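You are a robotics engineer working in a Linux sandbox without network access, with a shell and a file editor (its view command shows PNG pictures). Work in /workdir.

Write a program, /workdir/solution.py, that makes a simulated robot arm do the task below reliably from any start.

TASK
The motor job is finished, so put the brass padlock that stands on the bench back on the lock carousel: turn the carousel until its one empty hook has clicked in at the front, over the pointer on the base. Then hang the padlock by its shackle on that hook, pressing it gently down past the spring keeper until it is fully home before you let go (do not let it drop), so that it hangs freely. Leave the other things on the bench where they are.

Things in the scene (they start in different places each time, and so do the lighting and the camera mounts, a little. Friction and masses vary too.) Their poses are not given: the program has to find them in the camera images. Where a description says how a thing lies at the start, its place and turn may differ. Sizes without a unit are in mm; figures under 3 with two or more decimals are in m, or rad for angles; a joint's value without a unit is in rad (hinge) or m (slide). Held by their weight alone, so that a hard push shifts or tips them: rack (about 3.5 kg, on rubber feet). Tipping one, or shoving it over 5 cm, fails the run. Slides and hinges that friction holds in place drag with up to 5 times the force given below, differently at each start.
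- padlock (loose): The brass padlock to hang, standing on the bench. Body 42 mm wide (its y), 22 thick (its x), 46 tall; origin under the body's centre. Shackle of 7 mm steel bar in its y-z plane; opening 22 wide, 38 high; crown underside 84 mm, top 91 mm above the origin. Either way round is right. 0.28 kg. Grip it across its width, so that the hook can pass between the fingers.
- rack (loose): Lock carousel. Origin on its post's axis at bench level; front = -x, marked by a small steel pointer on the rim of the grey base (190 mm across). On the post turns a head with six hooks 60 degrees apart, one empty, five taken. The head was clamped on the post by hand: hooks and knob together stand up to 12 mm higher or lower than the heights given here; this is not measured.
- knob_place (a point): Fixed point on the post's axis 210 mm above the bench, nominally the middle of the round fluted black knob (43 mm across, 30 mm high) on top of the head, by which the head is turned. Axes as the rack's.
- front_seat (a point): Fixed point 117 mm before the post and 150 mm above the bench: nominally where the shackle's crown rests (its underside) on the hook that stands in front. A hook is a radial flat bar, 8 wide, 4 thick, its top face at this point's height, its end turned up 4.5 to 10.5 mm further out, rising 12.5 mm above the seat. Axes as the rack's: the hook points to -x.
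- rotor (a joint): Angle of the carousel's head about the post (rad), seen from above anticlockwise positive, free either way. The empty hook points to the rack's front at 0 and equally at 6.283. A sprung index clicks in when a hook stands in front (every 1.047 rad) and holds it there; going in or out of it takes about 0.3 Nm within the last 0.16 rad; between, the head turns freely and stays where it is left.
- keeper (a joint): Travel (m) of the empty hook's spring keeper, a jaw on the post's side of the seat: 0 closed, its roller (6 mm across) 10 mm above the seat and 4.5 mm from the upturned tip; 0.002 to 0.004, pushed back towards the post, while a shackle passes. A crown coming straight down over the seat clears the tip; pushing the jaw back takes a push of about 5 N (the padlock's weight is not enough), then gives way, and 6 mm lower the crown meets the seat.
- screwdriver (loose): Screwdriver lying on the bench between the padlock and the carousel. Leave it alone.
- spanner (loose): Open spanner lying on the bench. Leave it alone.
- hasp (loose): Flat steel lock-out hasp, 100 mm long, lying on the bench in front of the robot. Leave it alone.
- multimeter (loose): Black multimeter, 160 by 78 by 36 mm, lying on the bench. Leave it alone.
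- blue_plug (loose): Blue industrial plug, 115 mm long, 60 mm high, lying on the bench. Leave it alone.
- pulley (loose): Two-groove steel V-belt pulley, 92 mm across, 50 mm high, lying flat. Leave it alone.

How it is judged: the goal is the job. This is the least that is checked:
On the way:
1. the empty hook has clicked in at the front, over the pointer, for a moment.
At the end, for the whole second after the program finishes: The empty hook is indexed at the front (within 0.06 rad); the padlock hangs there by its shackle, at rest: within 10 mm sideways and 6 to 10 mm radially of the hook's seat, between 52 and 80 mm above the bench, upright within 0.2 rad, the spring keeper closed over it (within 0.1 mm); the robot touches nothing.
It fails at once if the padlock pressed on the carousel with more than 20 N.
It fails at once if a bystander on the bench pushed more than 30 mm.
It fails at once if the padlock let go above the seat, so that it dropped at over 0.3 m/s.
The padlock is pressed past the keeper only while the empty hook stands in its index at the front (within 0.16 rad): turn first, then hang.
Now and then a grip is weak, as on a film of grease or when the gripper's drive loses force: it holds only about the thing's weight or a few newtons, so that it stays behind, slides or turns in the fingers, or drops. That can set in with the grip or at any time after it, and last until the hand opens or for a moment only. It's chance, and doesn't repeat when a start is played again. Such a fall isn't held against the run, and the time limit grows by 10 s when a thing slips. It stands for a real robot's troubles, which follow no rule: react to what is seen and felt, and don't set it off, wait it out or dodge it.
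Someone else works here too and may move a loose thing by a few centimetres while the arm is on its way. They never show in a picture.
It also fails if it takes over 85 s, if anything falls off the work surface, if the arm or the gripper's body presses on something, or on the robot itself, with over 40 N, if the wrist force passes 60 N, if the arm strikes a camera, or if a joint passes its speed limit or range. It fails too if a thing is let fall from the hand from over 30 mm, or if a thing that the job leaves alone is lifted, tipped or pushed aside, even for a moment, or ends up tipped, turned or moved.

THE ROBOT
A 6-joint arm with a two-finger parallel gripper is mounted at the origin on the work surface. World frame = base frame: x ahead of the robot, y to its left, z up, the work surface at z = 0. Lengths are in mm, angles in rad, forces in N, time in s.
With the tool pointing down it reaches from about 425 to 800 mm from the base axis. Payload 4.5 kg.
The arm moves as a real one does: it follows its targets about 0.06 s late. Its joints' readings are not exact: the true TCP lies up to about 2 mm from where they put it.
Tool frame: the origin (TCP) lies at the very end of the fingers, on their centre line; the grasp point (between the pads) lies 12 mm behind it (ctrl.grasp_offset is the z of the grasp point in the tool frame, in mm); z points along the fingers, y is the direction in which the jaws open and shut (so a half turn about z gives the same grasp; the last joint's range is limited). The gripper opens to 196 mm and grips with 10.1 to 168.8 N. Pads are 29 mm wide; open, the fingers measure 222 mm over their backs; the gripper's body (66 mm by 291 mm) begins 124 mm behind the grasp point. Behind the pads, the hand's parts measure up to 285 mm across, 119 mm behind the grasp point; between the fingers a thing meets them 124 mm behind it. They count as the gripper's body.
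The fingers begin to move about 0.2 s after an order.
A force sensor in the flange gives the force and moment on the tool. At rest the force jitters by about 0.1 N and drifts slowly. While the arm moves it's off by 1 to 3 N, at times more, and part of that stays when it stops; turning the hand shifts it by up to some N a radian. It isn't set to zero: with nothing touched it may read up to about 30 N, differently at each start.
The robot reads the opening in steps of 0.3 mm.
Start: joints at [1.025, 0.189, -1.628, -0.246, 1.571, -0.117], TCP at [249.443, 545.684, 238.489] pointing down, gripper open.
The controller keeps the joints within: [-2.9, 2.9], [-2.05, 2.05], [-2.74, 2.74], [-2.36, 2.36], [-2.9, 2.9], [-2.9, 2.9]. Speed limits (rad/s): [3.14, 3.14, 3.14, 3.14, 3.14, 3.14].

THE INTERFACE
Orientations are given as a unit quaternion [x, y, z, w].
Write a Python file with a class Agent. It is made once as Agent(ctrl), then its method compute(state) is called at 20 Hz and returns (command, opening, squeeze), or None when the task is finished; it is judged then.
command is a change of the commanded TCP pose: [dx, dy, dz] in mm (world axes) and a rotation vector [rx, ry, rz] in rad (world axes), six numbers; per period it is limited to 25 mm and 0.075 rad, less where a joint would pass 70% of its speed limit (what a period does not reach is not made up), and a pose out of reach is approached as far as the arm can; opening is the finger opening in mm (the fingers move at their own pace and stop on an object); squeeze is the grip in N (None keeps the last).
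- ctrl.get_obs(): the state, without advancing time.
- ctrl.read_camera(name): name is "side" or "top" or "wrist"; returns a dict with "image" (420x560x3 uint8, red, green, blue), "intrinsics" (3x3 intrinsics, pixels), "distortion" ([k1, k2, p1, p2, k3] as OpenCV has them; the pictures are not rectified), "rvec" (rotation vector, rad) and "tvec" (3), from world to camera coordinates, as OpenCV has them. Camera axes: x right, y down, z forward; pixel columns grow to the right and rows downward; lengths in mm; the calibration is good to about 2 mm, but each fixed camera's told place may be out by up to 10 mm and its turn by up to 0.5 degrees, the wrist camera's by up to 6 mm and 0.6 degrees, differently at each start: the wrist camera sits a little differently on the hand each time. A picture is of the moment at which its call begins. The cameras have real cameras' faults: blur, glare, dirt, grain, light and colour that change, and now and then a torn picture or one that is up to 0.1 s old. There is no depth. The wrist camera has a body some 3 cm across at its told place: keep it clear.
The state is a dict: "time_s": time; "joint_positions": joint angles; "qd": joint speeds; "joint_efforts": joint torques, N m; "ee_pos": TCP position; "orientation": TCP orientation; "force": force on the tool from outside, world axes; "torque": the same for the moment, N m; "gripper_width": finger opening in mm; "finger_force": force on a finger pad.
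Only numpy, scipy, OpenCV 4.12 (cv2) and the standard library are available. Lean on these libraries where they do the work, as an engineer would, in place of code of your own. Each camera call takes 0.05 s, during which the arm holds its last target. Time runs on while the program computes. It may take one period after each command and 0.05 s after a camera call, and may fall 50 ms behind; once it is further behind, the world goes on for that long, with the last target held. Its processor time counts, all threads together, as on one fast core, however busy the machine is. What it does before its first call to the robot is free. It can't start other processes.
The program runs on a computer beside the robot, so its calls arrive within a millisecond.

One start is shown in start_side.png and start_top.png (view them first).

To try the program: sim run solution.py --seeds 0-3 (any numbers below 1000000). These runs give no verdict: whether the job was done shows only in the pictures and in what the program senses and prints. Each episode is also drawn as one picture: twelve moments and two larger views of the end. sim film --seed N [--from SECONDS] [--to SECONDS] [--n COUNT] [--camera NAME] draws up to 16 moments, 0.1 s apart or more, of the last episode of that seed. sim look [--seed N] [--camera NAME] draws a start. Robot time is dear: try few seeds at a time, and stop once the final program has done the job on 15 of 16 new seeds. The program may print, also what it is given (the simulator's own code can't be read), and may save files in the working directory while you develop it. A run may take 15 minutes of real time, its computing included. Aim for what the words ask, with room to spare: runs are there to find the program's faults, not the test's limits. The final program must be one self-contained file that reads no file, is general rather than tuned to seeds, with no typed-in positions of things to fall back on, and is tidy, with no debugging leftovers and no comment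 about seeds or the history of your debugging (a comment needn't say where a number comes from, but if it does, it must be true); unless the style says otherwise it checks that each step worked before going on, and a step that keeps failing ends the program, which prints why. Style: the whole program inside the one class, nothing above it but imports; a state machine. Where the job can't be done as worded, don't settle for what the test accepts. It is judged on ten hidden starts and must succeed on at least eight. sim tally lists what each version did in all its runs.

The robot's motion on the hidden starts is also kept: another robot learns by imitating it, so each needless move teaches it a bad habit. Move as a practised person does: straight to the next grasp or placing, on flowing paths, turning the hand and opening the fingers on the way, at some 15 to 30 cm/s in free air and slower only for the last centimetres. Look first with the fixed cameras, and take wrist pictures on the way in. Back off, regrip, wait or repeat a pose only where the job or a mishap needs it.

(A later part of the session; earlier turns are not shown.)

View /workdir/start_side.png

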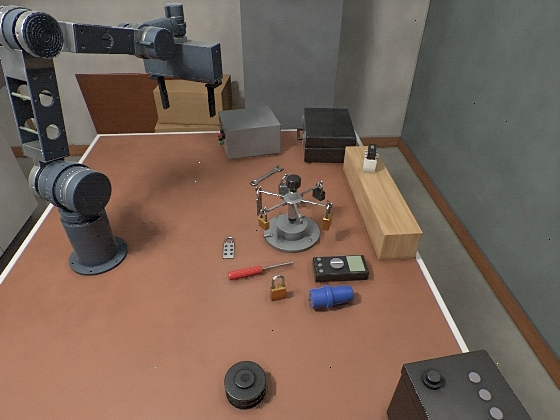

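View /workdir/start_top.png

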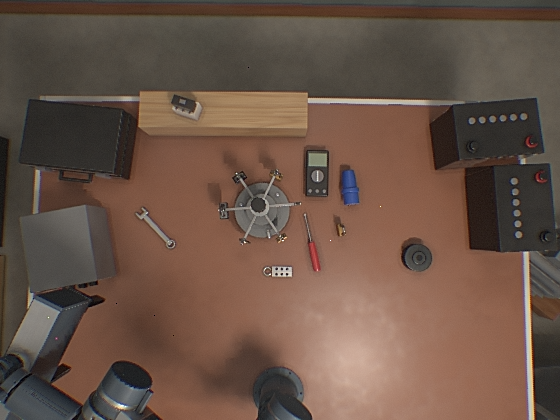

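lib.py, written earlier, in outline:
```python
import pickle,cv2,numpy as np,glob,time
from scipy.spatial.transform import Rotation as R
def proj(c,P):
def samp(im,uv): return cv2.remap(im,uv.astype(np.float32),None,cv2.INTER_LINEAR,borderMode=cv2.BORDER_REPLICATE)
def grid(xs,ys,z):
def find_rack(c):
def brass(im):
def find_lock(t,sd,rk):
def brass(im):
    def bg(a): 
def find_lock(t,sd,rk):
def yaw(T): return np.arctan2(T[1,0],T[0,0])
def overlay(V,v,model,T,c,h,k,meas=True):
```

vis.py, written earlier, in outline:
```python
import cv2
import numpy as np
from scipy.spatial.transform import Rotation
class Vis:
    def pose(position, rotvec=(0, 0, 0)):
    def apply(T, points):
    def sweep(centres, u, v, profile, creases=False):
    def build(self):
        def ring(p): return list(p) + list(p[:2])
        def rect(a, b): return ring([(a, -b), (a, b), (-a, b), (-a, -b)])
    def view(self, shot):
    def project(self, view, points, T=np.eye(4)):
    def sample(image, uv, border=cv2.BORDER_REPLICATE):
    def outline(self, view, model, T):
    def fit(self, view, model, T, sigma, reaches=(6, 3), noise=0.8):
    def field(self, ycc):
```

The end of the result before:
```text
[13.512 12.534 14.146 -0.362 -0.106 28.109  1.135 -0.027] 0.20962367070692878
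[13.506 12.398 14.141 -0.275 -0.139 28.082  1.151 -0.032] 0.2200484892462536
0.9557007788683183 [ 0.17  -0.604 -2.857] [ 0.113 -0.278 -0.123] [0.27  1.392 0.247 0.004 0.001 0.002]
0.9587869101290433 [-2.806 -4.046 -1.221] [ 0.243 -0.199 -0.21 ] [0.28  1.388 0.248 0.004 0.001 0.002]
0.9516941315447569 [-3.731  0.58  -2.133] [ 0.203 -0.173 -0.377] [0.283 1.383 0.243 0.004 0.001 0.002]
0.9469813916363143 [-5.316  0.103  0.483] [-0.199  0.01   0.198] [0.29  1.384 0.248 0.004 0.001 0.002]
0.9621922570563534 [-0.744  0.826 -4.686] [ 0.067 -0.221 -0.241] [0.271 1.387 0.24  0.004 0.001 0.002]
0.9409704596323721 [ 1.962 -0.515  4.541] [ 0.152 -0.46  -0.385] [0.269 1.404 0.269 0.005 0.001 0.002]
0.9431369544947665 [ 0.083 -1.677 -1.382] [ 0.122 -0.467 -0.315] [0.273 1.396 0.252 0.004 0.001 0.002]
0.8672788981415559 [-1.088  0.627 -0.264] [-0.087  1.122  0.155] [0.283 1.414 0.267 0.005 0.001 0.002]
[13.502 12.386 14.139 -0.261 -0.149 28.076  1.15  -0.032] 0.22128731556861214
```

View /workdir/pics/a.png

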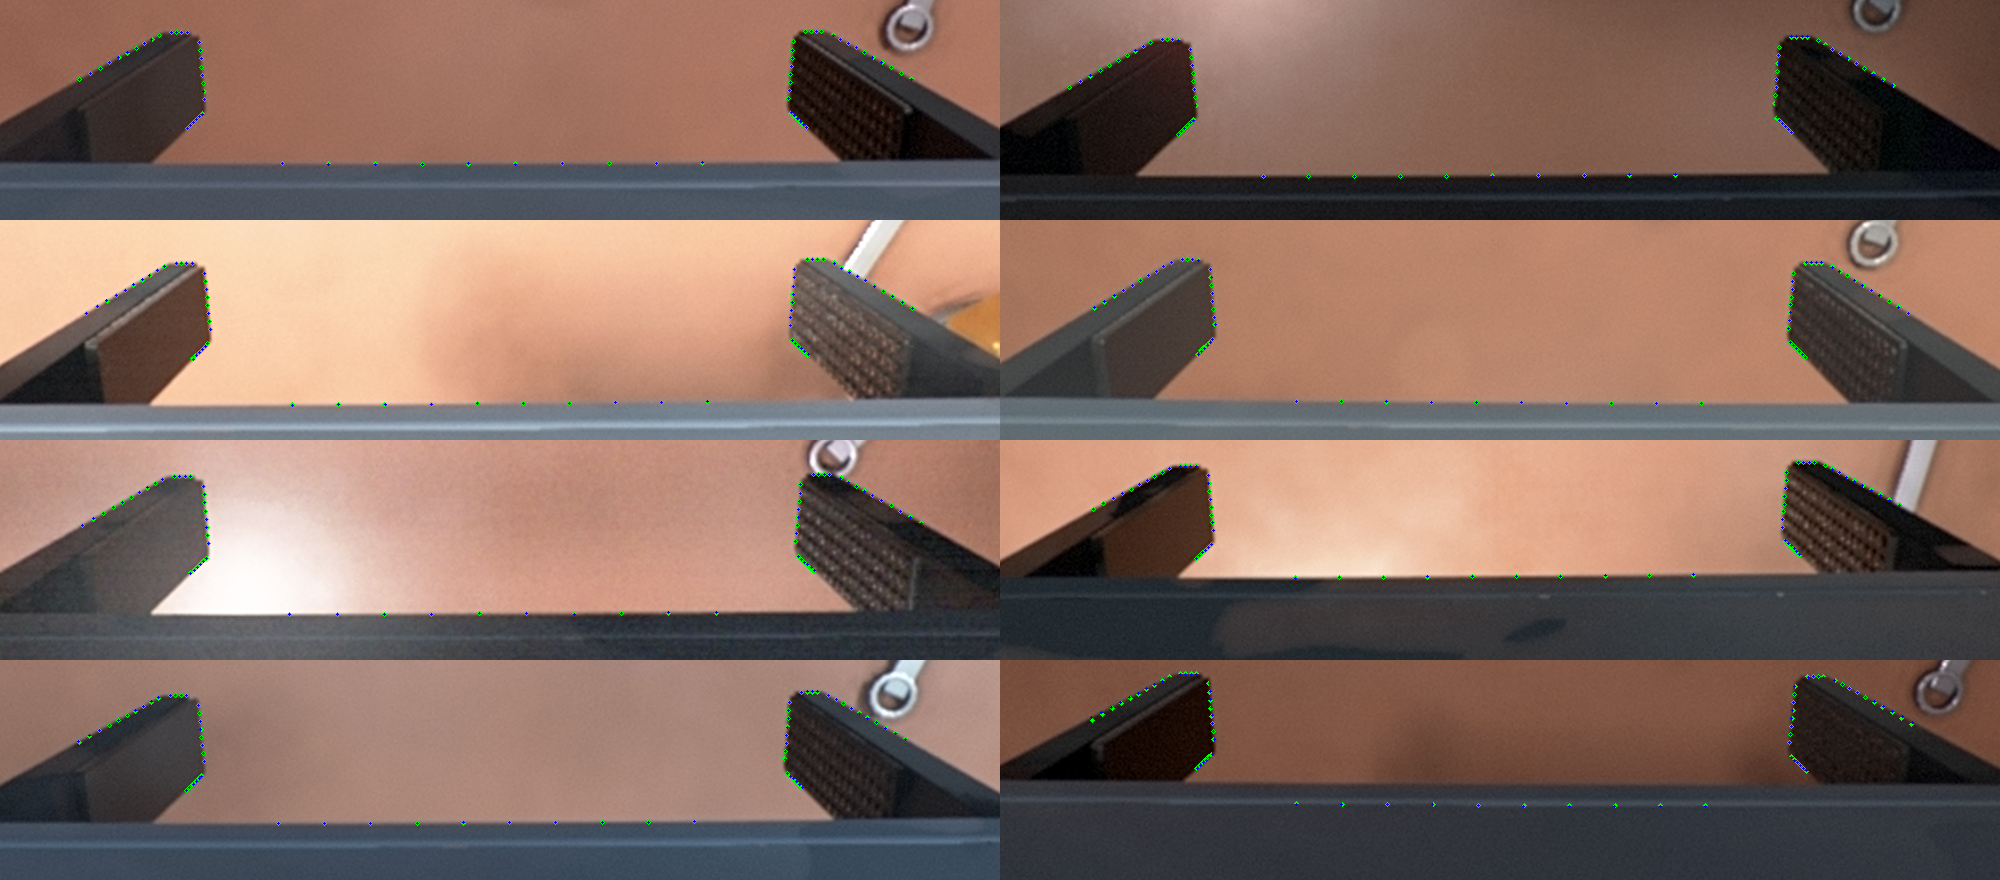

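```bash
cd /workdir; cat > t5.py <<'E'
from lib import *
from vis import Vis
V=Vis();V.build();o=[]
def rect(v,T,z):
    u=np.arange(110,-110,-.5);X,Y=np.meshgrid(u,u,indexing='ij');P=np.stack([X,Y,0*X+z],-1)
    im=V.sample(v['image'],V.project(v,P.reshape(-1,3),V.pose(T[:3,3])).reshape(440,440,2))[:,:,::-1].copy()
    for r in (55,75,95): 
        for a in np.arange(0,6.28,.1): im[int(220+2*r*np.cos(a)),int(220+2*r*np.sin(a))]=(0,255,0)
    return im
for fn,ii in (('data/fly_493_246.pkl',(8,9,10,11)),('data/fly_607_168.pkl',(11,12,13,14))):
    d=pickle.load(open(fn,'rb'));rk=d['rk']
    for i in ii:
        v=V.view(d['pics'][i]);v['free'][222:]=0
        sc,T=V.match(v,V.base_model,[V.pose((rk[0],rk[1],0))],20,10)[0]
        T,q,sp=V.fit(v,V.base_model,T,(5,5,0,0,0,0)); print(T[:3,3],q);o.append(rect(v,T,16))
cv2.imwrite('pics/a.png',tile(o,4))
D=[pickle.load(open(f,'rb')) for f in sorted(glob.glob('data/cap*'))];o=[]
for d in D:
  for k in (0,1):
    rk=find_rack(d['top'][k]);s=V.view(d['side'][k]);t=V.view(d['top'][k])
    sc,B=V.match(s,V.base_model,[V.pose((rk[0],rk[1],0))],30,10)[0]
    B,qb,_=V.fit(s,V.base_model,B,(5,5,0,0,0,0),(3,2))
    sc2,H=V.match(s,V.head_model,[B@V.pose((0,0,0),(0,0,rk[2]))],25,150)[0]
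    eye=np.linalg.inv(s['T'])[:3,3];h=H[:3,3]+[0,0,150];f=(B[1,3]-eye[1])/(h[1]-eye[1]);h=eye+(h-eye)*f
    H,qh,sp=V.fit(s,V.head_model,V.pose((B[0,3],B[1,3],h[2]-150),(0,0,rk[2])),(1,.01,5,0,0,.02),(2,2))
    print(np.array(rk[:2]),B[:2,3],'%.2f %.2f %.2f %.2f'%(sc,qb,sc2,qh),h[2]-150,H[2,3],sp[2])
  o.append(overlay(V,s,np.vstack([V.head_model,V.base_model-np.r_[0,0,H[2,3],np.zeros(10)]]),H,V.project(s,[[0,0,100]],H)[0],55,4,False))
cv2.imwrite('pics/b.png',tile(o,4))
E
python3 t5.py
```

View /workdir/pics/a.png

View /workdir/pics/b.png

```text
[481.602 247.052   0.   ] 0.745161036160407
[481.764 248.391   0.   ] 0.7348156911853005
[482.29  249.074   0.   ] 0.8048626949571909
[482.793 248.247   0.   ] 0.791528049706313
[607.036 164.89    0.   ] 0.7491499818218722
[608.233 166.527   0.   ] 0.7567635912967527
[608.992 167.224   0.   ] 0.7449594020187053
[609.947 166.992   0.   ] 0.7324902009335502
[562. 150.] [568.281 149.202] 0.60 0.83 0.38 0.77 -8.107714940925916 -9.48381384204465 0.4356908815069749
[562. 150.] [568.223 149.022] 0.59 0.83 0.39 0.77 -8.107243457167101 -9.363156601815202 0.4366232878512932
[607. 168.] [614.438 160.969] 0.53 0.67 0.43 0.81 -12.383328232714234 -11.64981088494701 0.48282940380209616
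[607. 168.] [614.408 160.861] 0.53 0.67 0.42 0.81 -12.38288422049095 -11.516648144287581 0.4849412799458659
[493. 246.] [481.347 252.28 ] 0.61 0.67 0.36 0.81 -8.737839886202664 -9.375291943924836 0.3732029378893492
[493. 246.] [481.276 252.199] 0.62 0.67 0.36 0.81 -8.737585566360167 -9.365751938501104 0.3733412379986248
[568. 144.] [571.747 149.124] 0.48 0.74 0.51 0.86 4.034053268324897 4.961624978871972 0.41455188982352587
[568. 144.] [571.733 149.166] 0.48 0.75 0.51 0.86 4.034099901246009 4.88916648160461 0.41508780788213245
[607.  21.] [612.025  42.114] 0.66 0.69 0.39 0.76 7.630262388089818 6.700604928324661 0.37876327839593965
[607.  21.] [611.751  32.985] 0.66 0.74 0.38 0.76 15.057998002023396 13.764578629375823 0.3778088095944632
[574. 153.] [577.126 156.552] 0.68 0.73 0.29 0.74 0.0 -3.3900686628118333 0.35516805197157963
[574. 153.] [577.112 156.192] 0.67 0.71 0.27 0.75 -4.922188088299777 -3.0598491894669975 0.35130222610724576
[655.  99.] [648.334 108.63 ] 0.66 0.74 0.42 0.73 -4.016755722841367 -4.779381005268823 0.4020479957781064
[655.  99.] [648.447 108.65 ] 0.66 0.75 0.43 0.73 -4.01681755183381 -4.666189983726873 0.3997050281895856
[580. 153.] [576.495 171.402] 0.63 0.68 0.36 0.80 -12.641470517619155 -15.291552839050079 0.3705096924238957
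[580. 153.] [576.53  171.427] 0.66 0.70 0.36 0.81 -12.641592835895835 -15.41940895518077 0.36928390952659484
```

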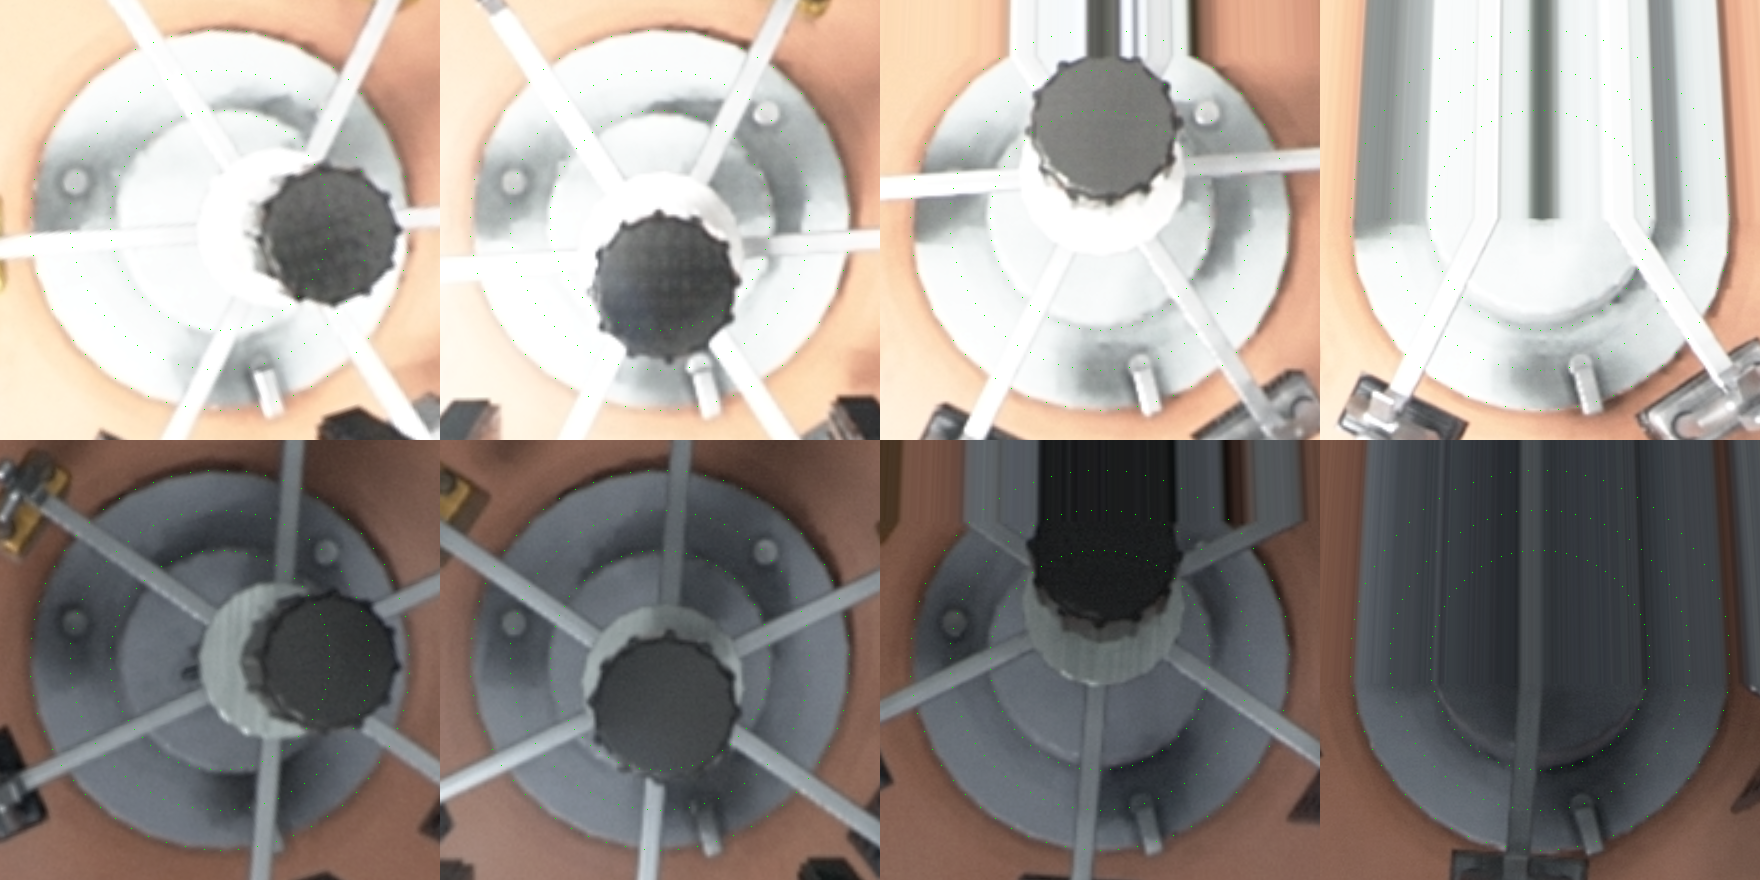

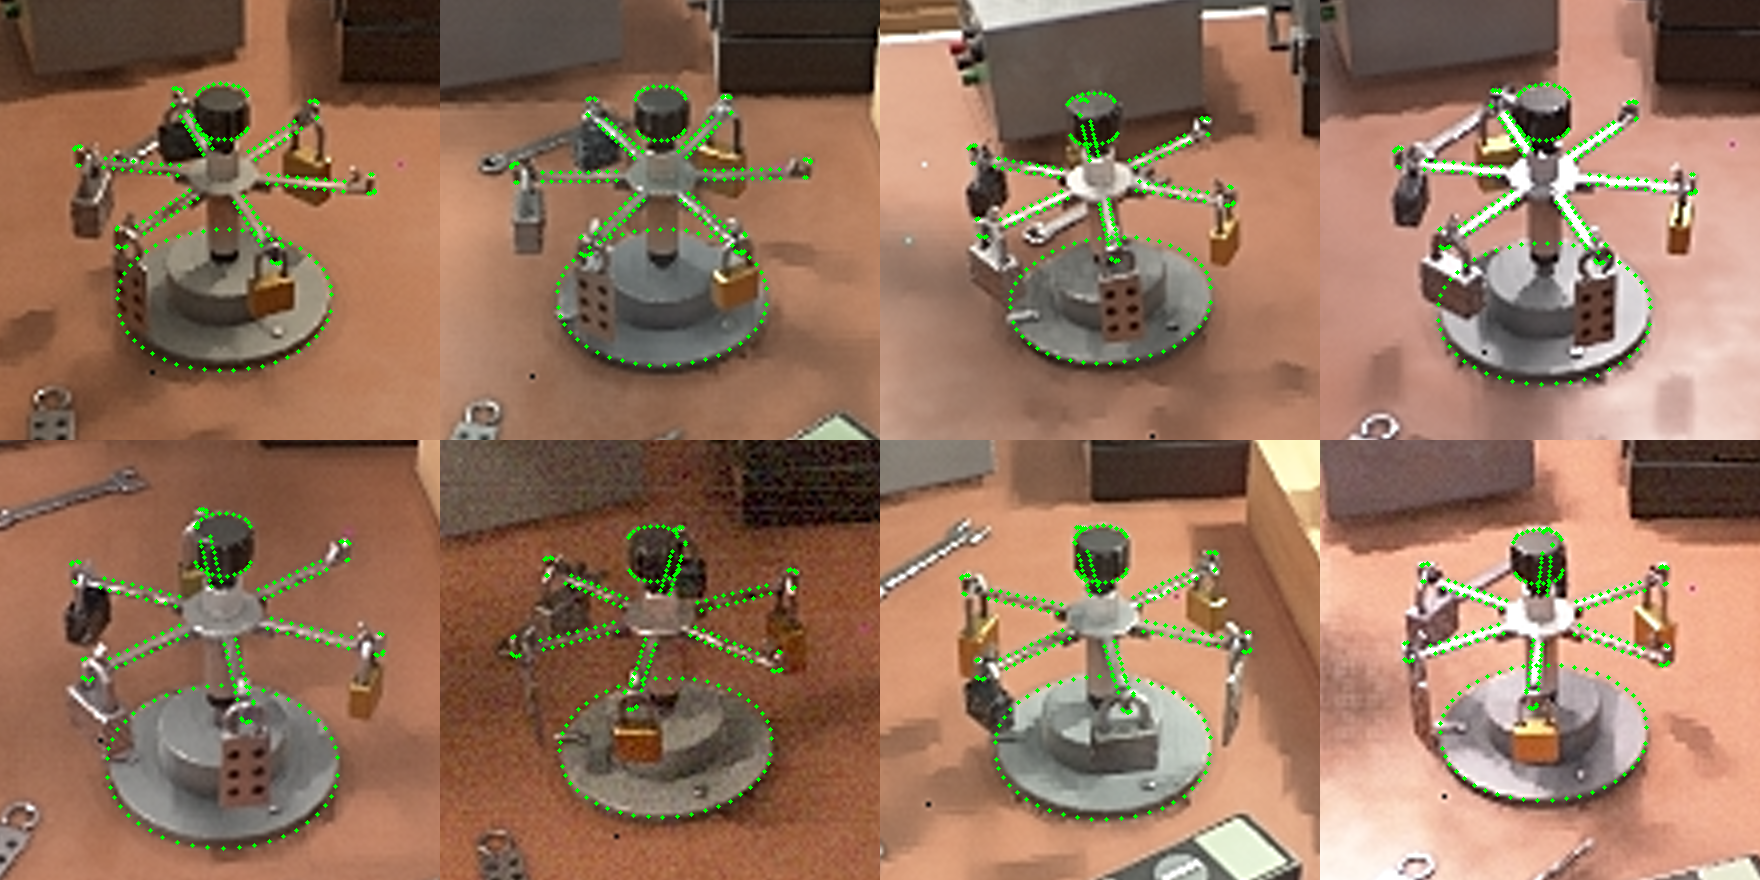

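```bash
cd /workdir; time sim look --seed 100 --camera top; sim look --seed 100 --camera side; ls -la pics | tail; python3 -c "
import cv2,glob
for f in glob.glob('pics/look*'): print(f,cv2.imread(f).shape)"
```

```text
picture: /workdir/pics/look_1.png
picture: /workdir/pics/look_2.png
-rw-r--r-- 1 agent agent 2631933 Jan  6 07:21 all_wrist.png
-rw-r--r-- 1 agent agent 1904979 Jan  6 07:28 b.png
-rw-r--r-- 1 agent agent 4576944 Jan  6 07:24 f0.png
-rw-r--r-- 1 agent agent 5869240 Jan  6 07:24 f1.png
-rw-r--r-- 1 agent agent 1773102 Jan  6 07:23 film_10_0.png
-rw-r--r-- 1 agent agent 1764129 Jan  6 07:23 film_10_1.png
-rw-r--r-- 1 agent agent  460444 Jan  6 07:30 look_1.png
-rw-r--r-- 1 agent agent  445943 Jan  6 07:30 look_2.png
-rw-r--r-- 1 agent agent 2071869 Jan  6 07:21 z_side.png
-rw-r--r-- 1 agent agent 2089731 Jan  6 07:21 z_top.png
pics/look_1.png (420, 560, 3)
pics/look_2.png (420, 560, 3)

real	0m3.818s
user	0m0.029s
sys	0m0.017s
```

```bash
cd /workdir; mkdir -p looks; for s in $(seq 100 147); do f=$(sim look --seed $s --camera top | sed 's/picture: //'); mv $f looks/top_$s.png; done; cat > t6.py <<'E'
from lib import *
from vis import Vis
V=Vis();V.build()
c=pickle.load(open('data/cap02.pkl','rb'))['top'][0];o=[];rows=[]
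for f in sorted(glob.glob('looks/top*')):
    c=dict(c,image=cv2.imread(f)[:,:,::-1].copy());rk=find_rack(c);l=find_lock(c,c,rk);v=V.view(c)
    sc,T=max(V.match(v,V.lock_model,[V.pose((l[0],l[1],0),(0,0,a)) for a in np.arange(18)*np.pi/18],12,40),key=lambda a:a[0])
    rel=(np.linalg.inv(T)@[rk[0],rk[1],0,1])[:2]
    gap=np.linalg.norm(np.maximum(np.abs(rel)-[33,146],0))
    print(f,np.array(rk[:2]),T[:2,3].round(),'yaw %.0f sc %.2f dist %.0f body-to-post %.0f'%(yaw(T)*57.3,sc,np.hypot(*rel),gap))
    o.append(c['image'][130:310,130:450,::-1])
cv2.imwrite('pics/a.png',tile(o,6))
E
python3 t6.py
```

View /workdir/pics/a.png

```text
looks/top_100.png [628.  90.] [498. -96.] yaw 110 sc 0.34 dist 227 body-to-post 105
looks/top_101.png [664.  90.] [ 546. -285.] yaw 0 sc 0.33 dist 393 body-to-post 245
looks/top_102.png [580. 267.] [ 618. -333.] yaw 0 sc 0.40 dist 601 body-to-post 454
looks/top_103.png [658. 153.] [ 520. -142.] yaw 90 sc 0.24 dist 325 body-to-post 262
looks/top_104.png [610. 273.] [ 441. -350.] yaw 160 sc 0.40 dist 646 body-to-post 498
looks/top_105.png [556. 156.] [ 603. -351.] yaw 10 sc 0.29 dist 510 body-to-post 362
looks/top_106.png [568. 207.] [ 495. -265.] yaw 70 sc 0.33 dist 477 body-to-post 435
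looks/top_107.png [637. 135.] [ 558. -292.] yaw 120 sc 0.31 dist 434 body-to-post 327
looks/top_108.png [559. 159.] [ 453. -309.] yaw 40 sc 0.33 dist 480 body-to-post 378
looks/top_109.png [523. 201.] [ 546. -246.] yaw 170 sc 0.38 dist 448 body-to-post 298
looks/top_110.png [616. 213.] [ 402. -196.] yaw 160 sc 0.32 dist 461 body-to-post 313
looks/top_111.png [556. 207.] [ 618. -280.] yaw 60 sc 0.28 dist 491 body-to-post 388
looks/top_112.png [535. 237.] [ 696. -208.] yaw 130 sc 0.26 dist 473 body-to-post 411
looks/top_113.png [616. 120.] [ 504. -423.] yaw 120 sc 0.29 dist 554 body-to-post 441
looks/top_114.png [523. 165.] [ 393. -385.] yaw 60 sc 0.35 dist 565 body-to-post 509
looks/top_115.png [538. 135.] [ 579. -345.] yaw 0 sc 0.29 dist 482 body-to-post 334
looks/top_116.png [586. 117.] [ 435. -357.] yaw 50 sc 0.29 dist 497 body-to-post 429
looks/top_117.png [532. 180.] [ 595. -405.] yaw 170 sc 0.41 dist 588 body-to-post 439
looks/top_118.png [538. 171.] [ 564. -214.] yaw 50 sc 0.33 dist 385 body-to-post 273
looks/top_119.png [568. 294.] [ 444. -222.] yaw 0 sc 0.34 dist 531 body-to-post 381
looks/top_120.png [574. 117.] [ 471. -381.] yaw 70 sc 0.25 dist 509 body-to-post 470
looks/top_121.png [541. 174.] [ 525. -244.] yaw 140 sc 0.30 dist 418 body-to-post 290
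looks/top_122.png [601. 117.] [ 646. -207.] yaw 170 sc 0.32 dist 327 body-to-post 178
looks/top_123.png [556. 162.] [ 567. -411.] yaw 50 sc 0.26 dist 573 body-to-post 460
looks/top_124.png [712. 102.] [ 567. -236.] yaw 150 sc 0.31 dist 368 body-to-post 219
looks/top_125.png [634. 114.] [ 512. -124.] yaw 40 sc 0.31 dist 267 body-to-post 213
looks/top_126.png [520. 210.] [ 507. -145.] yaw 100 sc 0.28 dist 355 body-to-post 314
looks/top_127.png [499. 192.] [ 661. -240.] yaw 170 sc 0.23 dist 461 body-to-post 322
looks/top_128.png [520. 207.] [ 417. -300.] yaw 80 sc 0.32 dist 518 body-to-post 484
looks/top_129.png [628. 123.] [ 474. -207.] yaw 90 sc 0.27 dist 364 body-to-post 297
looks/top_130.png [526.  48.] [ 327. -342.] yaw 60 sc 0.28 dist 438 body-to-post 405
looks/top_131.png [628. 189.] [ 525. -202.] yaw 160 sc 0.35 dist 404 body-to-post 256
looks/top_132.png [544. 234.] [ 543. -227.] yaw 70 sc 0.32 dist 461 body-to-post 401
looks/top_133.png [568.  75.] [ 501. -304.] yaw 70 sc 0.28 dist 385 body-to-post 346
looks/top_134.png [544. 222.] [ 459. -208.] yaw 40 sc 0.25 dist 438 body-to-post 334
looks/top_135.png [598.   0.] [ 585. -250.] yaw 0 sc 0.37 dist 250 body-to-post 104
looks/top_136.png [550. 216.] [ 504. -240.] yaw 110 sc 0.27 dist 458 body-to-post 383
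looks/top_137.png [601. 225.] [ 456. -280.] yaw 120 sc 0.26 dist 525 body-to-post 405
looks/top_138.png [652. 114.] [ 520. -237.] yaw 130 sc 0.31 dist 375 body-to-post 235
looks/top_139.png [610. 183.] [ 477. -277.] yaw 0 sc 0.37 dist 478 body-to-post 329
looks/top_140.png [550. 180.] [ 636. -330.] yaw 120 sc 0.33 dist 517 body-to-post 453
looks/top_141.png [577. 174.] [ 438. -345.] yaw 50 sc 0.32 dist 537 body-to-post 461
looks/top_142.png [655.  72.] [ 528. -366.] yaw 10 sc 0.39 dist 456 body-to-post 313
looks/top_143.png [475. 225.] [ 576. -375.] yaw 170 sc 0.40 dist 608 body-to-post 460
looks/top_144.png [676. 171.] [ 497. -282.] yaw 70 sc 0.29 dist 487 body-to-post 454
looks/top_145.png [559. 117.] [ 483. -354.] yaw 60 sc 0.26 dist 477 body-to-post 414
looks/top_146.png [616. 120.] [ 479. -253.] yaw 120 sc 0.31 dist 398 body-to-post 273
looks/top_147.png [532. 129.] [ 426. -205.] yaw 160 sc 0.32 dist 350 body-to-post 204
```

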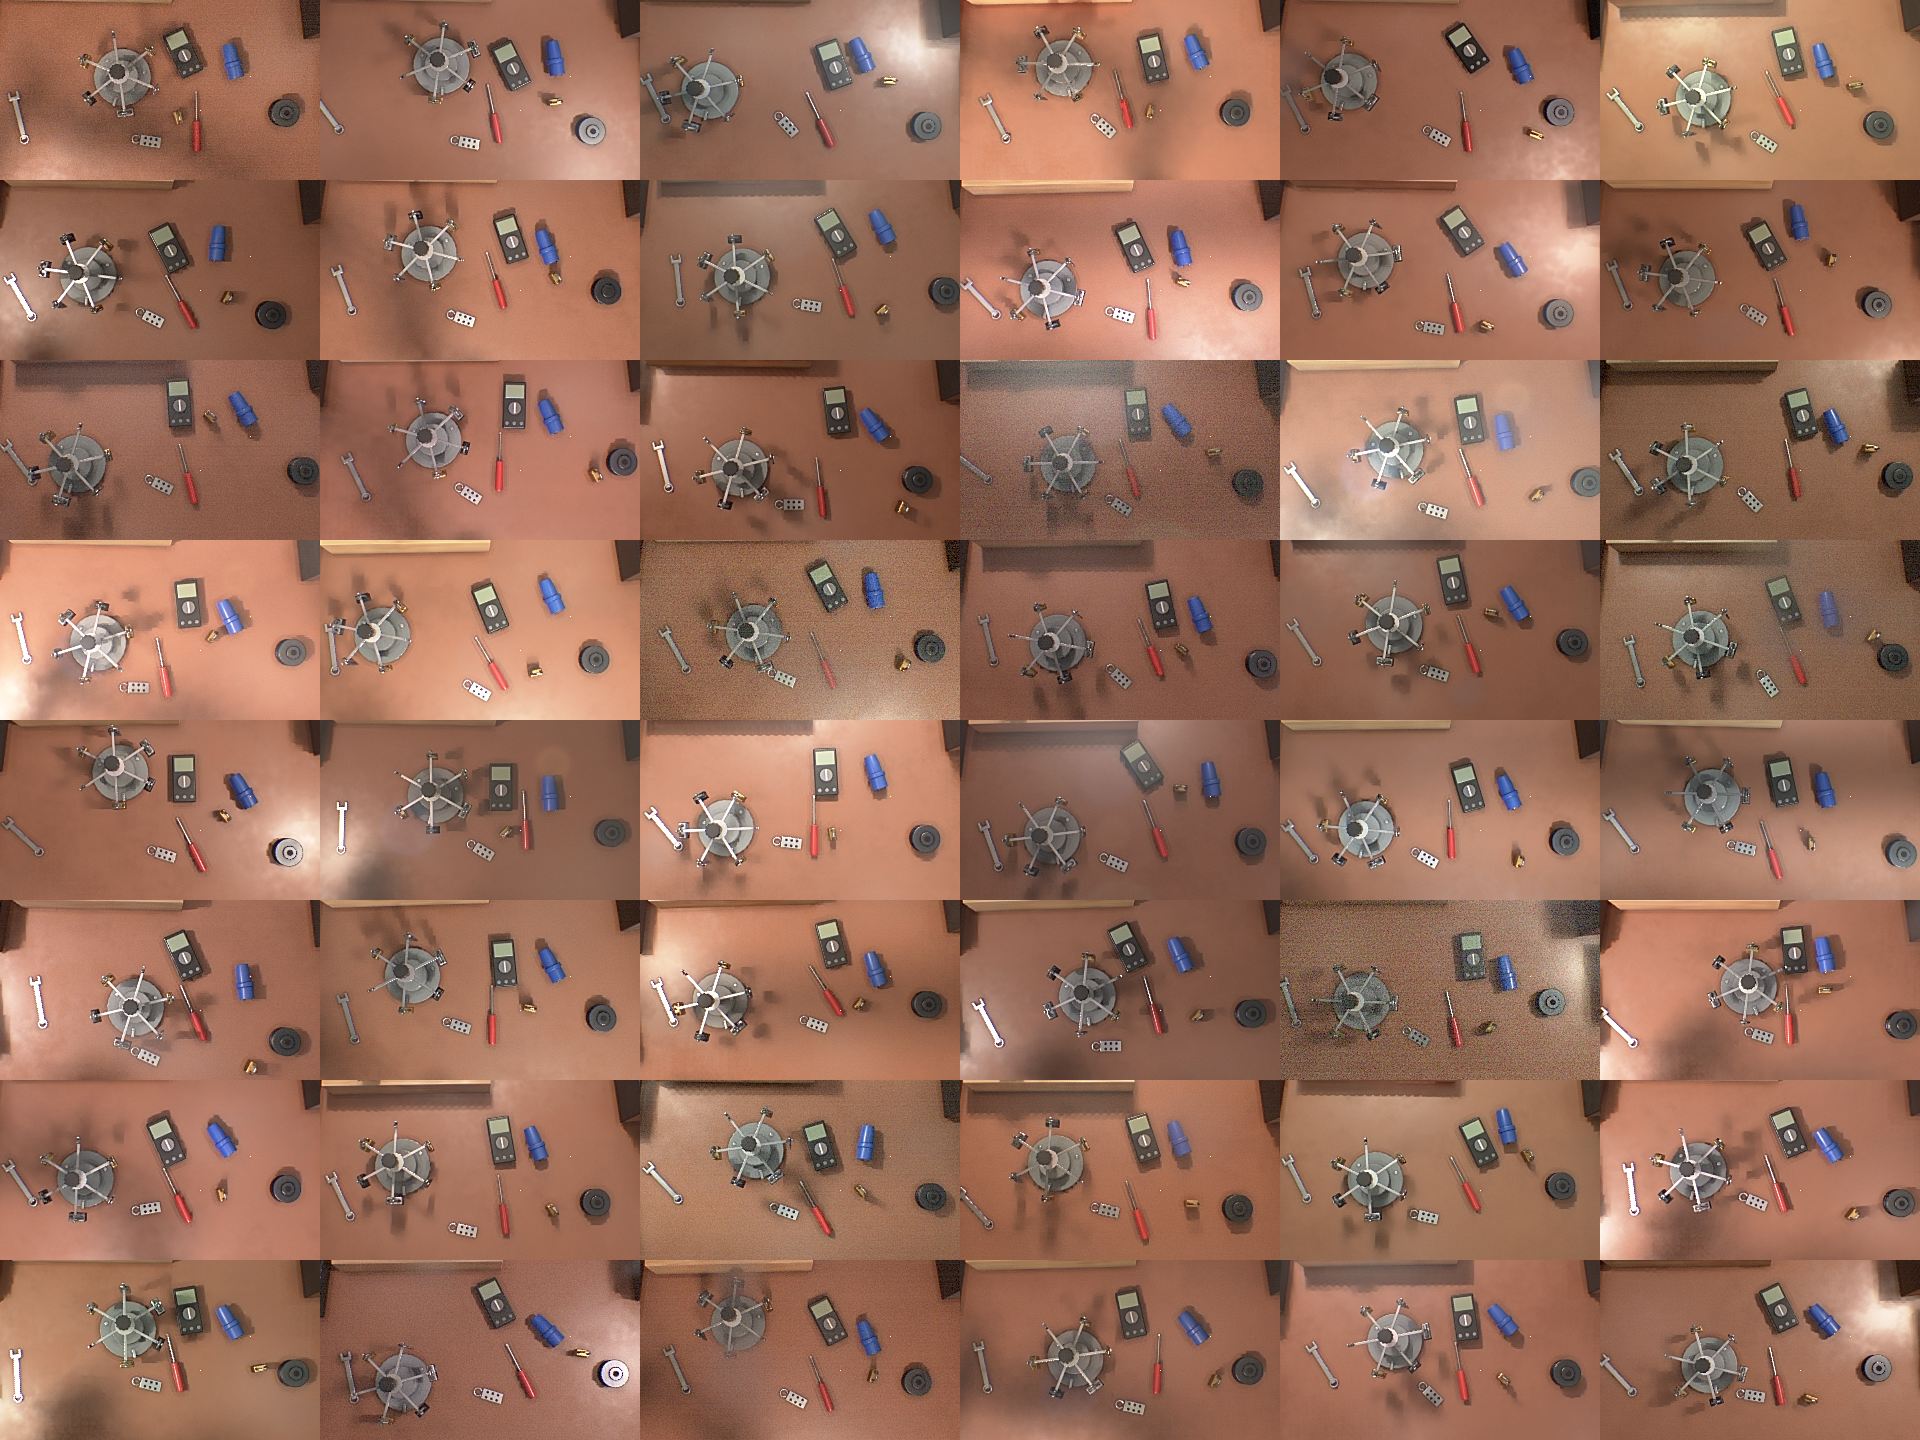

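```bash
cd /workdir; cat >> vis.py <<'E'
    def pointer_scores(self, view, post, turns):
        a = np.arange(8) * np.pi / 4
        bolt = np.c_[75 + 6 * np.cos(a), 6 * np.sin(a), 0 * a + 15, -np.sin(a), np.cos(a), 0 * a]
        bar = [(r, s, 16, 1, 0, 0) for r in np.linspace(81, 99, 7) for s in (-4, 4)] + [(101, s, 16, 0, 1, 0) for s in (-2, 2)]
        third = Rotation.from_rotvec([0, 0, 2 * np.pi / 3])
        marks = np.vstack([bar] + [r.apply(bolt.reshape(-1, 3)).reshape(-1, 6) for r in (third, third.inv())])
        spin = Rotation.from_rotvec(np.outer(turns, [0, 0, 1])).as_matrix()
        P, T = (np.einsum('aij,nj->ani', spin, marks[:, k:k + 3]).reshape(-1, 3) for k in (0, 3))
        P += [post[0], post[1], 0]
        uv = self.project(view, P)
        along = self.project(view, P + T) - uv
        along /= np.linalg.norm(along, axis=1, keepdims=True)
        F = self.sample(self.field(view['ycc']) * view['free'][..., None], uv.reshape(len(turns), -1, 2), cv2.BORDER_CONSTANT).reshape(-1, 2)
        s = (F[:, 0] * (along[:, 1] ** 2 - along[:, 0] ** 2) - 2 * F[:, 1] * along[:, 0] * along[:, 1]).reshape(len(turns), -1)
        return s.mean(1)
    def hook_loads(self, view, T):
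        lock = [(117, s * y, z) for s in (-1, 1) for y, z in ((10, 150), (13, 142), (13, 130), (12, 115), (12, 100))]
        beside = [(117, s * 42, z) for s in (-1, 1) for z in (150, 125, 100)]
        loads = []
        for k in range(6):
            uv = self.project(view, lock + beside, T @ self.pose((0, 0, 0), (0, 0, k * np.pi / 3)))[None]
            c = self.sample(view['ycc'], uv)[0]
            d = np.linalg.norm((c[:10, None] - c[None, 10:]) * [.5, 1, 1], axis=2).min(1) / (c[10:, 0].mean() + 40)
            loads.append(np.minimum(d, 0.2).mean() if self.sample(view['free'], uv, cv2.BORDER_CONSTANT).all() else np.nan)
        return np.array(loads)
E
cat > t7.py <<'E'
from lib import *
from vis import Vis
V=Vis();V.build()
c0=pickle.load(open('data/cap02.pkl','rb'))['top'][0];o=[]
C=[dict(c0,image=cv2.imread(f)[:,:,::-1].copy()) for f in sorted(glob.glob('looks/top*'))]
D=[pickle.load(open(f,'rb')) for f in sorted(glob.glob('data/cap*'))]
turns=np.pi+np.arange(-50,51)*.02
for i,c in enumerate(C+[d['top'][0] for d in D]):
    v=V.view(c);f=V.match(v,V.head_model,[V.pose((580,0,0),(0,0,a)) for a in np.arange(15)*np.pi/45],400,150)
    sc,T=max(f,key=lambda a:a[0]);T,q,sp=V.fit(v,V.head_model,T,(10,10,0,0,0,.1),(3,2))
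    B,qb,_=V.fit(v,V.base_model,V.pose(T[:3,3]),(3,3,0,0,0,0),(2,2))
    s=V.pointer_scores(v,B[:2,3],turns);k=s.argmax();s2=s[np.abs(turns-turns[k])>.15].max()
    L=V.hook_loads(v,T);e=L.argmin();ex=''
    if i>=48:
        sv=V.view(D[i-48]['side'][0]);H=V.match(sv,V.head_model,[T],40,150)[0][1];ex=V.hook_loads(sv,H)
    print(i,'%.2f %.2f front %.2f %.2f %.2f'%(sc,q,turns[k]-np.pi,s[k],s2),L,'rotor %.2f'%((yaw(T)+e*np.pi/3-turns[k])%(2*np.pi)),ex)
    u=V.project(v,[[0,0,100]],T)[0].astype(int);im=c['image'][:,:,::-1].copy()
    for P in ([112*np.cos(turns[k]),112*np.sin(turns[k]),15],[145*np.cos(yaw(T)+e*np.pi/3),145*np.sin(yaw(T)+e*np.pi/3),150]):
        cv2.circle(im,tuple(np.rint(V.project(v,[P],V.pose(B[:3,3]))[0]).astype(int)),1,(0,255,0) if P[2]>100 else (255,0,0),-1)
    o.append(cv2.resize(im[u[1]-56:u[1]+56,u[0]-56:u[0]+56],None,fx=2,fy=2,interpolation=cv2.INTER_CUBIC))
cv2.imwrite('pics/a.png',tile(o,8))
E
python3 t7.py
cat > kin.py <<'E'
from lib import *
from scipy.optimize import least_squares
L=[s[0] for f in glob.glob('data/fly*') for s in pickle.load(open(f,'rb'))['log']]
q=np.array([s['joint_positions'] for s in L]);p=np.array([s['ee_pos'] for s in L])
r=p[:,0]*np.cos(q[:,0])+p[:,1]*np.sin(q[:,0]);t=-p[:,0]*np.sin(q[:,0])+p[:,1]*np.cos(q[:,0]);print(t.mean(),t.std())
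a=q[:,1];b=q[:,1]-q[:,2];A=np.c_[np.sin(a),np.cos(a),np.sin(b),np.cos(b),0*a+1]
print(np.linalg.lstsq(A,r,rcond=None)[:2],np.linalg.lstsq(A,p[:,2],rcond=None)[:2],q.min(0),q.max(0))
E
python3 kin.py
```

View /workdir/pics/a.png

```text
0 0.43 0.86 front -0.28 0.29 0.27 [0.03  0.198 0.2   0.2   0.184 0.153] rotor 3.57 
1 0.39 0.87 front -0.20 0.23 0.21 [0.181 0.038 0.2   0.2   0.2   0.2  ] rotor 5.32 
2 0.34 0.82 front -0.12 0.20 0.08 [0.137 0.138 0.2   0.197 0.177 0.079] rotor 2.97 
3 0.34 0.84 front 0.24 0.20 0.05 [0.2   0.2   0.2   0.2   0.062 0.191] rotor 1.33 
4 0.29 0.77 front -0.24 0.20 0.12 [0.03  0.14  0.2   0.2   0.2   0.176] rotor 4.30 
5 0.43 0.85 front 0.62 0.24 0.24 [0.2   0.2   0.141 0.168 0.023 0.182] rotor 1.21 
6 0.49 0.89 front -0.04 0.39 0.30 [0.2   0.189 0.2   0.184 0.075 0.137] rotor 1.49 
7 0.47 0.89 front -0.96 0.23 0.23 [0.2   0.2   0.191 0.166 0.021 0.2  ] rotor 2.29 
8 0.39 0.82 front -0.06 0.29 0.14 [0.2   0.2   0.148 0.128 0.022 0.183] rotor 1.19 
9 0.41 0.85 front -0.10 0.28 0.16 [0.186 0.031 0.177 0.2   0.2   0.197] rotor 4.57 
10 0.34 0.84 front -0.02 0.22 0.16 [0.177 0.044 0.187 0.2   0.2   0.2  ] rotor 4.87 
11 0.30 0.85 front 0.10 0.21 0.21 [0.2   0.2   0.2   0.186 0.018 0.178] rotor 1.35 
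12 0.39 0.82 front -0.26 0.28 0.21 [0.2   0.2   0.2   0.152 0.182 0.078] rotor 3.13 
13 0.30 0.83 front -0.98 0.15 0.11 [0.2   0.165 0.05  0.183 0.2   0.2  ] rotor 0.20 
14 0.48 0.88 front 0.12 0.37 0.26 [0.028 0.2   0.2   0.2   0.2   0.187] rotor 3.81 
15 0.35 0.80 front 0.40 0.26 0.19 [0.2   0.2   0.121 0.124 0.046 0.102] rotor 1.20 
16 0.40 0.88 front 0.28 0.36 0.24 [0.01  0.166 0.2   0.2   0.111 0.168] rotor 3.60 
17 0.43 0.88 front -0.08 0.28 0.09 [0.198 0.2   0.187 0.163 0.154 0.044] rotor 2.25 
18 0.43 0.87 front -0.18 0.26 0.24 [0.2   0.114 0.087 0.024 0.2   0.2  ] rotor 1.02 
19 0.32 0.85 front -0.06 0.24 0.02 [0.2   0.133 0.169 0.195 0.138 0.184] rotor 4.58 
20 0.36 0.88 front 0.12 0.23 0.14 [0.048 0.124 0.2   0.2   0.186 0.145] rotor 3.41 
21 0.35 0.81 front 0.10 0.14 0.12 [0.2   0.013 0.2   0.2   0.2   0.197] rotor 4.45 
22 0.49 0.86 front -0.18 0.31 0.25 [0.17  0.2   0.2   0.12  0.189 0.029] rotor 3.18 
23 0.40 0.86 front -0.18 0.33 0.28 [0.162 0.015 0.135 0.2   0.2   0.177] rotor 4.57 
24 0.42 0.85 front 0.16 0.25 0.20 [0.2   0.149 0.054 0.184 0.2   0.2  ] rotor 5.16 
25 0.46 0.87 front -0.20 0.31 0.11 [0.155 0.008 0.147 0.2   0.2   0.15 ] rotor 4.42 
26 0.44 0.85 front 0.30 0.43 0.18 [0.2   0.127 0.156 0.19  0.016 0.2  ] rotor 1.32 
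27 0.40 0.86 front 0.26 0.31 0.20 [0.047 0.153 0.182 0.2   0.193 0.172] rotor 3.54 
28 0.27 0.79 front -0.18 0.21 0.07 [0.091 0.152 0.2   0.2   0.2   0.179] rotor 3.77 
29 0.24 0.76 front 0.20 0.08 0.01 [0.177 0.03  0.197 0.2   0.2   0.2  ] rotor 4.49 
30 0.49 0.89 front -0.10 0.32 0.26 [0.2   0.2   0.132 0.106 0.177 0.025] rotor 2.96 
31 0.31 0.77 front -0.28 0.22 0.09 [0.173 0.058 0.198 0.2   0.2   0.2  ] rotor 5.46 
32 0.49 0.85 front -0.60 0.26 0.26 [0.032 0.149 0.2   0.2   0.184 0.198] rotor 4.51 
33 0.43 0.88 front -0.22 0.25 0.19 [0.2   0.2   0.187 0.169 0.028 0.19 ] rotor 2.24 
34 0.37 0.82 front 0.18 0.15 0.11 [0.175 0.093 0.192 0.2   0.2   0.194] rotor 4.51 
35 0.34 0.87 front -0.14 0.25 0.23 [0.2   0.2   0.196 0.101 0.165 0.185] rotor 1.09 
36 0.37 0.85 front -0.06 0.29 0.19 [0.174 0.2   0.2   0.148 0.181 0.089] rotor 3.17 
37 0.40 0.87 front -0.32 0.27 0.20 [0.068 0.2   0.2   0.2   0.157 0.161] rotor 3.44 
38 0.38 0.85 front 0.26 0.28 0.25 [0.02  0.187 0.2   0.2   0.191 0.196] rotor 3.56 
39 0.25 0.78 front -0.24 0.18 -0.05 [0.2   0.176 0.193 0.054 0.2   0.2  ] rotor 1.24 
40 0.42 0.86 front -0.16 0.37 0.14 [0.052 0.2   0.2   0.2   0.198 0.191] rotor 3.39 
41 0.46 0.91 front -0.20 0.44 0.31 [0.026 0.192 0.2   0.2   0.174 0.148] rotor 3.60 
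42 0.41 0.90 front 0.26 0.28 0.20 [0.2   0.198 0.023 0.2   0.2   0.2  ] rotor 5.02 
43 0.36 0.85 front 0.50 0.18 0.18 [0.153 0.1   0.175 0.2   0.2   0.2  ] rotor 4.49 
44 0.28 0.78 front -0.30 0.09 0.05 [0.197 0.198 0.13  0.033 0.164 0.14 ] rotor 1.27 
45 0.47 0.88 front 0.56 0.28 0.27 [0.015 0.155 0.2   0.174 0.099 0.151] rotor 3.26 
46 0.40 0.86 front 0.62 0.19 0.13 [0.186 0.015 0.2   0.2   0.2   0.186] rotor 4.30 
47 0.44 0.83 front 0.28 0.21 0.15 [0.158 0.011 0.166 0.2   0.2   0.193] rotor 4.20 
48 0.39 0.86 front 0.06 0.26 0.25 [0.2   0.2   0.2   0.183 0.19  0.047] rotor 2.82 [0.143 0.106 0.111 0.103 0.158 0.054]
49 0.46 0.88 front 0.94 0.25 0.23 [0.181 0.2   0.2   0.186 0.159 0.085] rotor 2.12 [0.157 0.162 0.056 0.124 0.157 0.056]
50 0.45 0.85 front 0.26 0.43 0.21 [0.037 0.179 0.2   0.2   0.166 0.138] rotor 3.46 [0.084 0.143 0.17  0.131 0.11  0.131]
51 0.35 0.84 front -0.26 0.27 0.27 [0.026 0.177 0.2   0.2   0.146 0.178] rotor 4.20 [0.03  0.161 0.105 0.124 0.151 0.108]
52 0.49 0.90 front -0.08 0.34 0.24 [0.056 0.179 0.2   0.2   0.199 0.175] rotor 3.76 [0.03  0.157 0.186 0.098 0.136 0.116]
53 0.33 0.83 front -0.26 0.15 0.10 [0.197 0.2   0.2   0.188 0.2   0.065] rotor 2.58 [0.168 0.14  0.086 0.096 0.136 0.096]
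54 0.44 0.86 front 0.44 0.27 0.24 [0.108 0.025 0.194 0.2   0.2   0.174] rotor 4.25 [0.13  0.102 0.127 0.159 0.06  0.125]
55 0.40 0.87 front -0.14 0.40 0.28 [0.192 0.2   0.2   0.148 0.116 0.046] rotor 2.61 [0.129 0.185 0.116 0.129 0.156 0.063]
70.15772853760966 0.12708443118731066
(array([373.899,   1.768, 315.813,  -1.59 , 217.317]), array([33.518])) (array([ -0.028, 375.185,   3.69 , 309.459, -58.219]), array([16.753])) [-0.65  -0.436 -2.421 -0.7    1.57  -0.65 ] [ 1.025  0.504 -1.461 -0.056  1.572  0.515]
```

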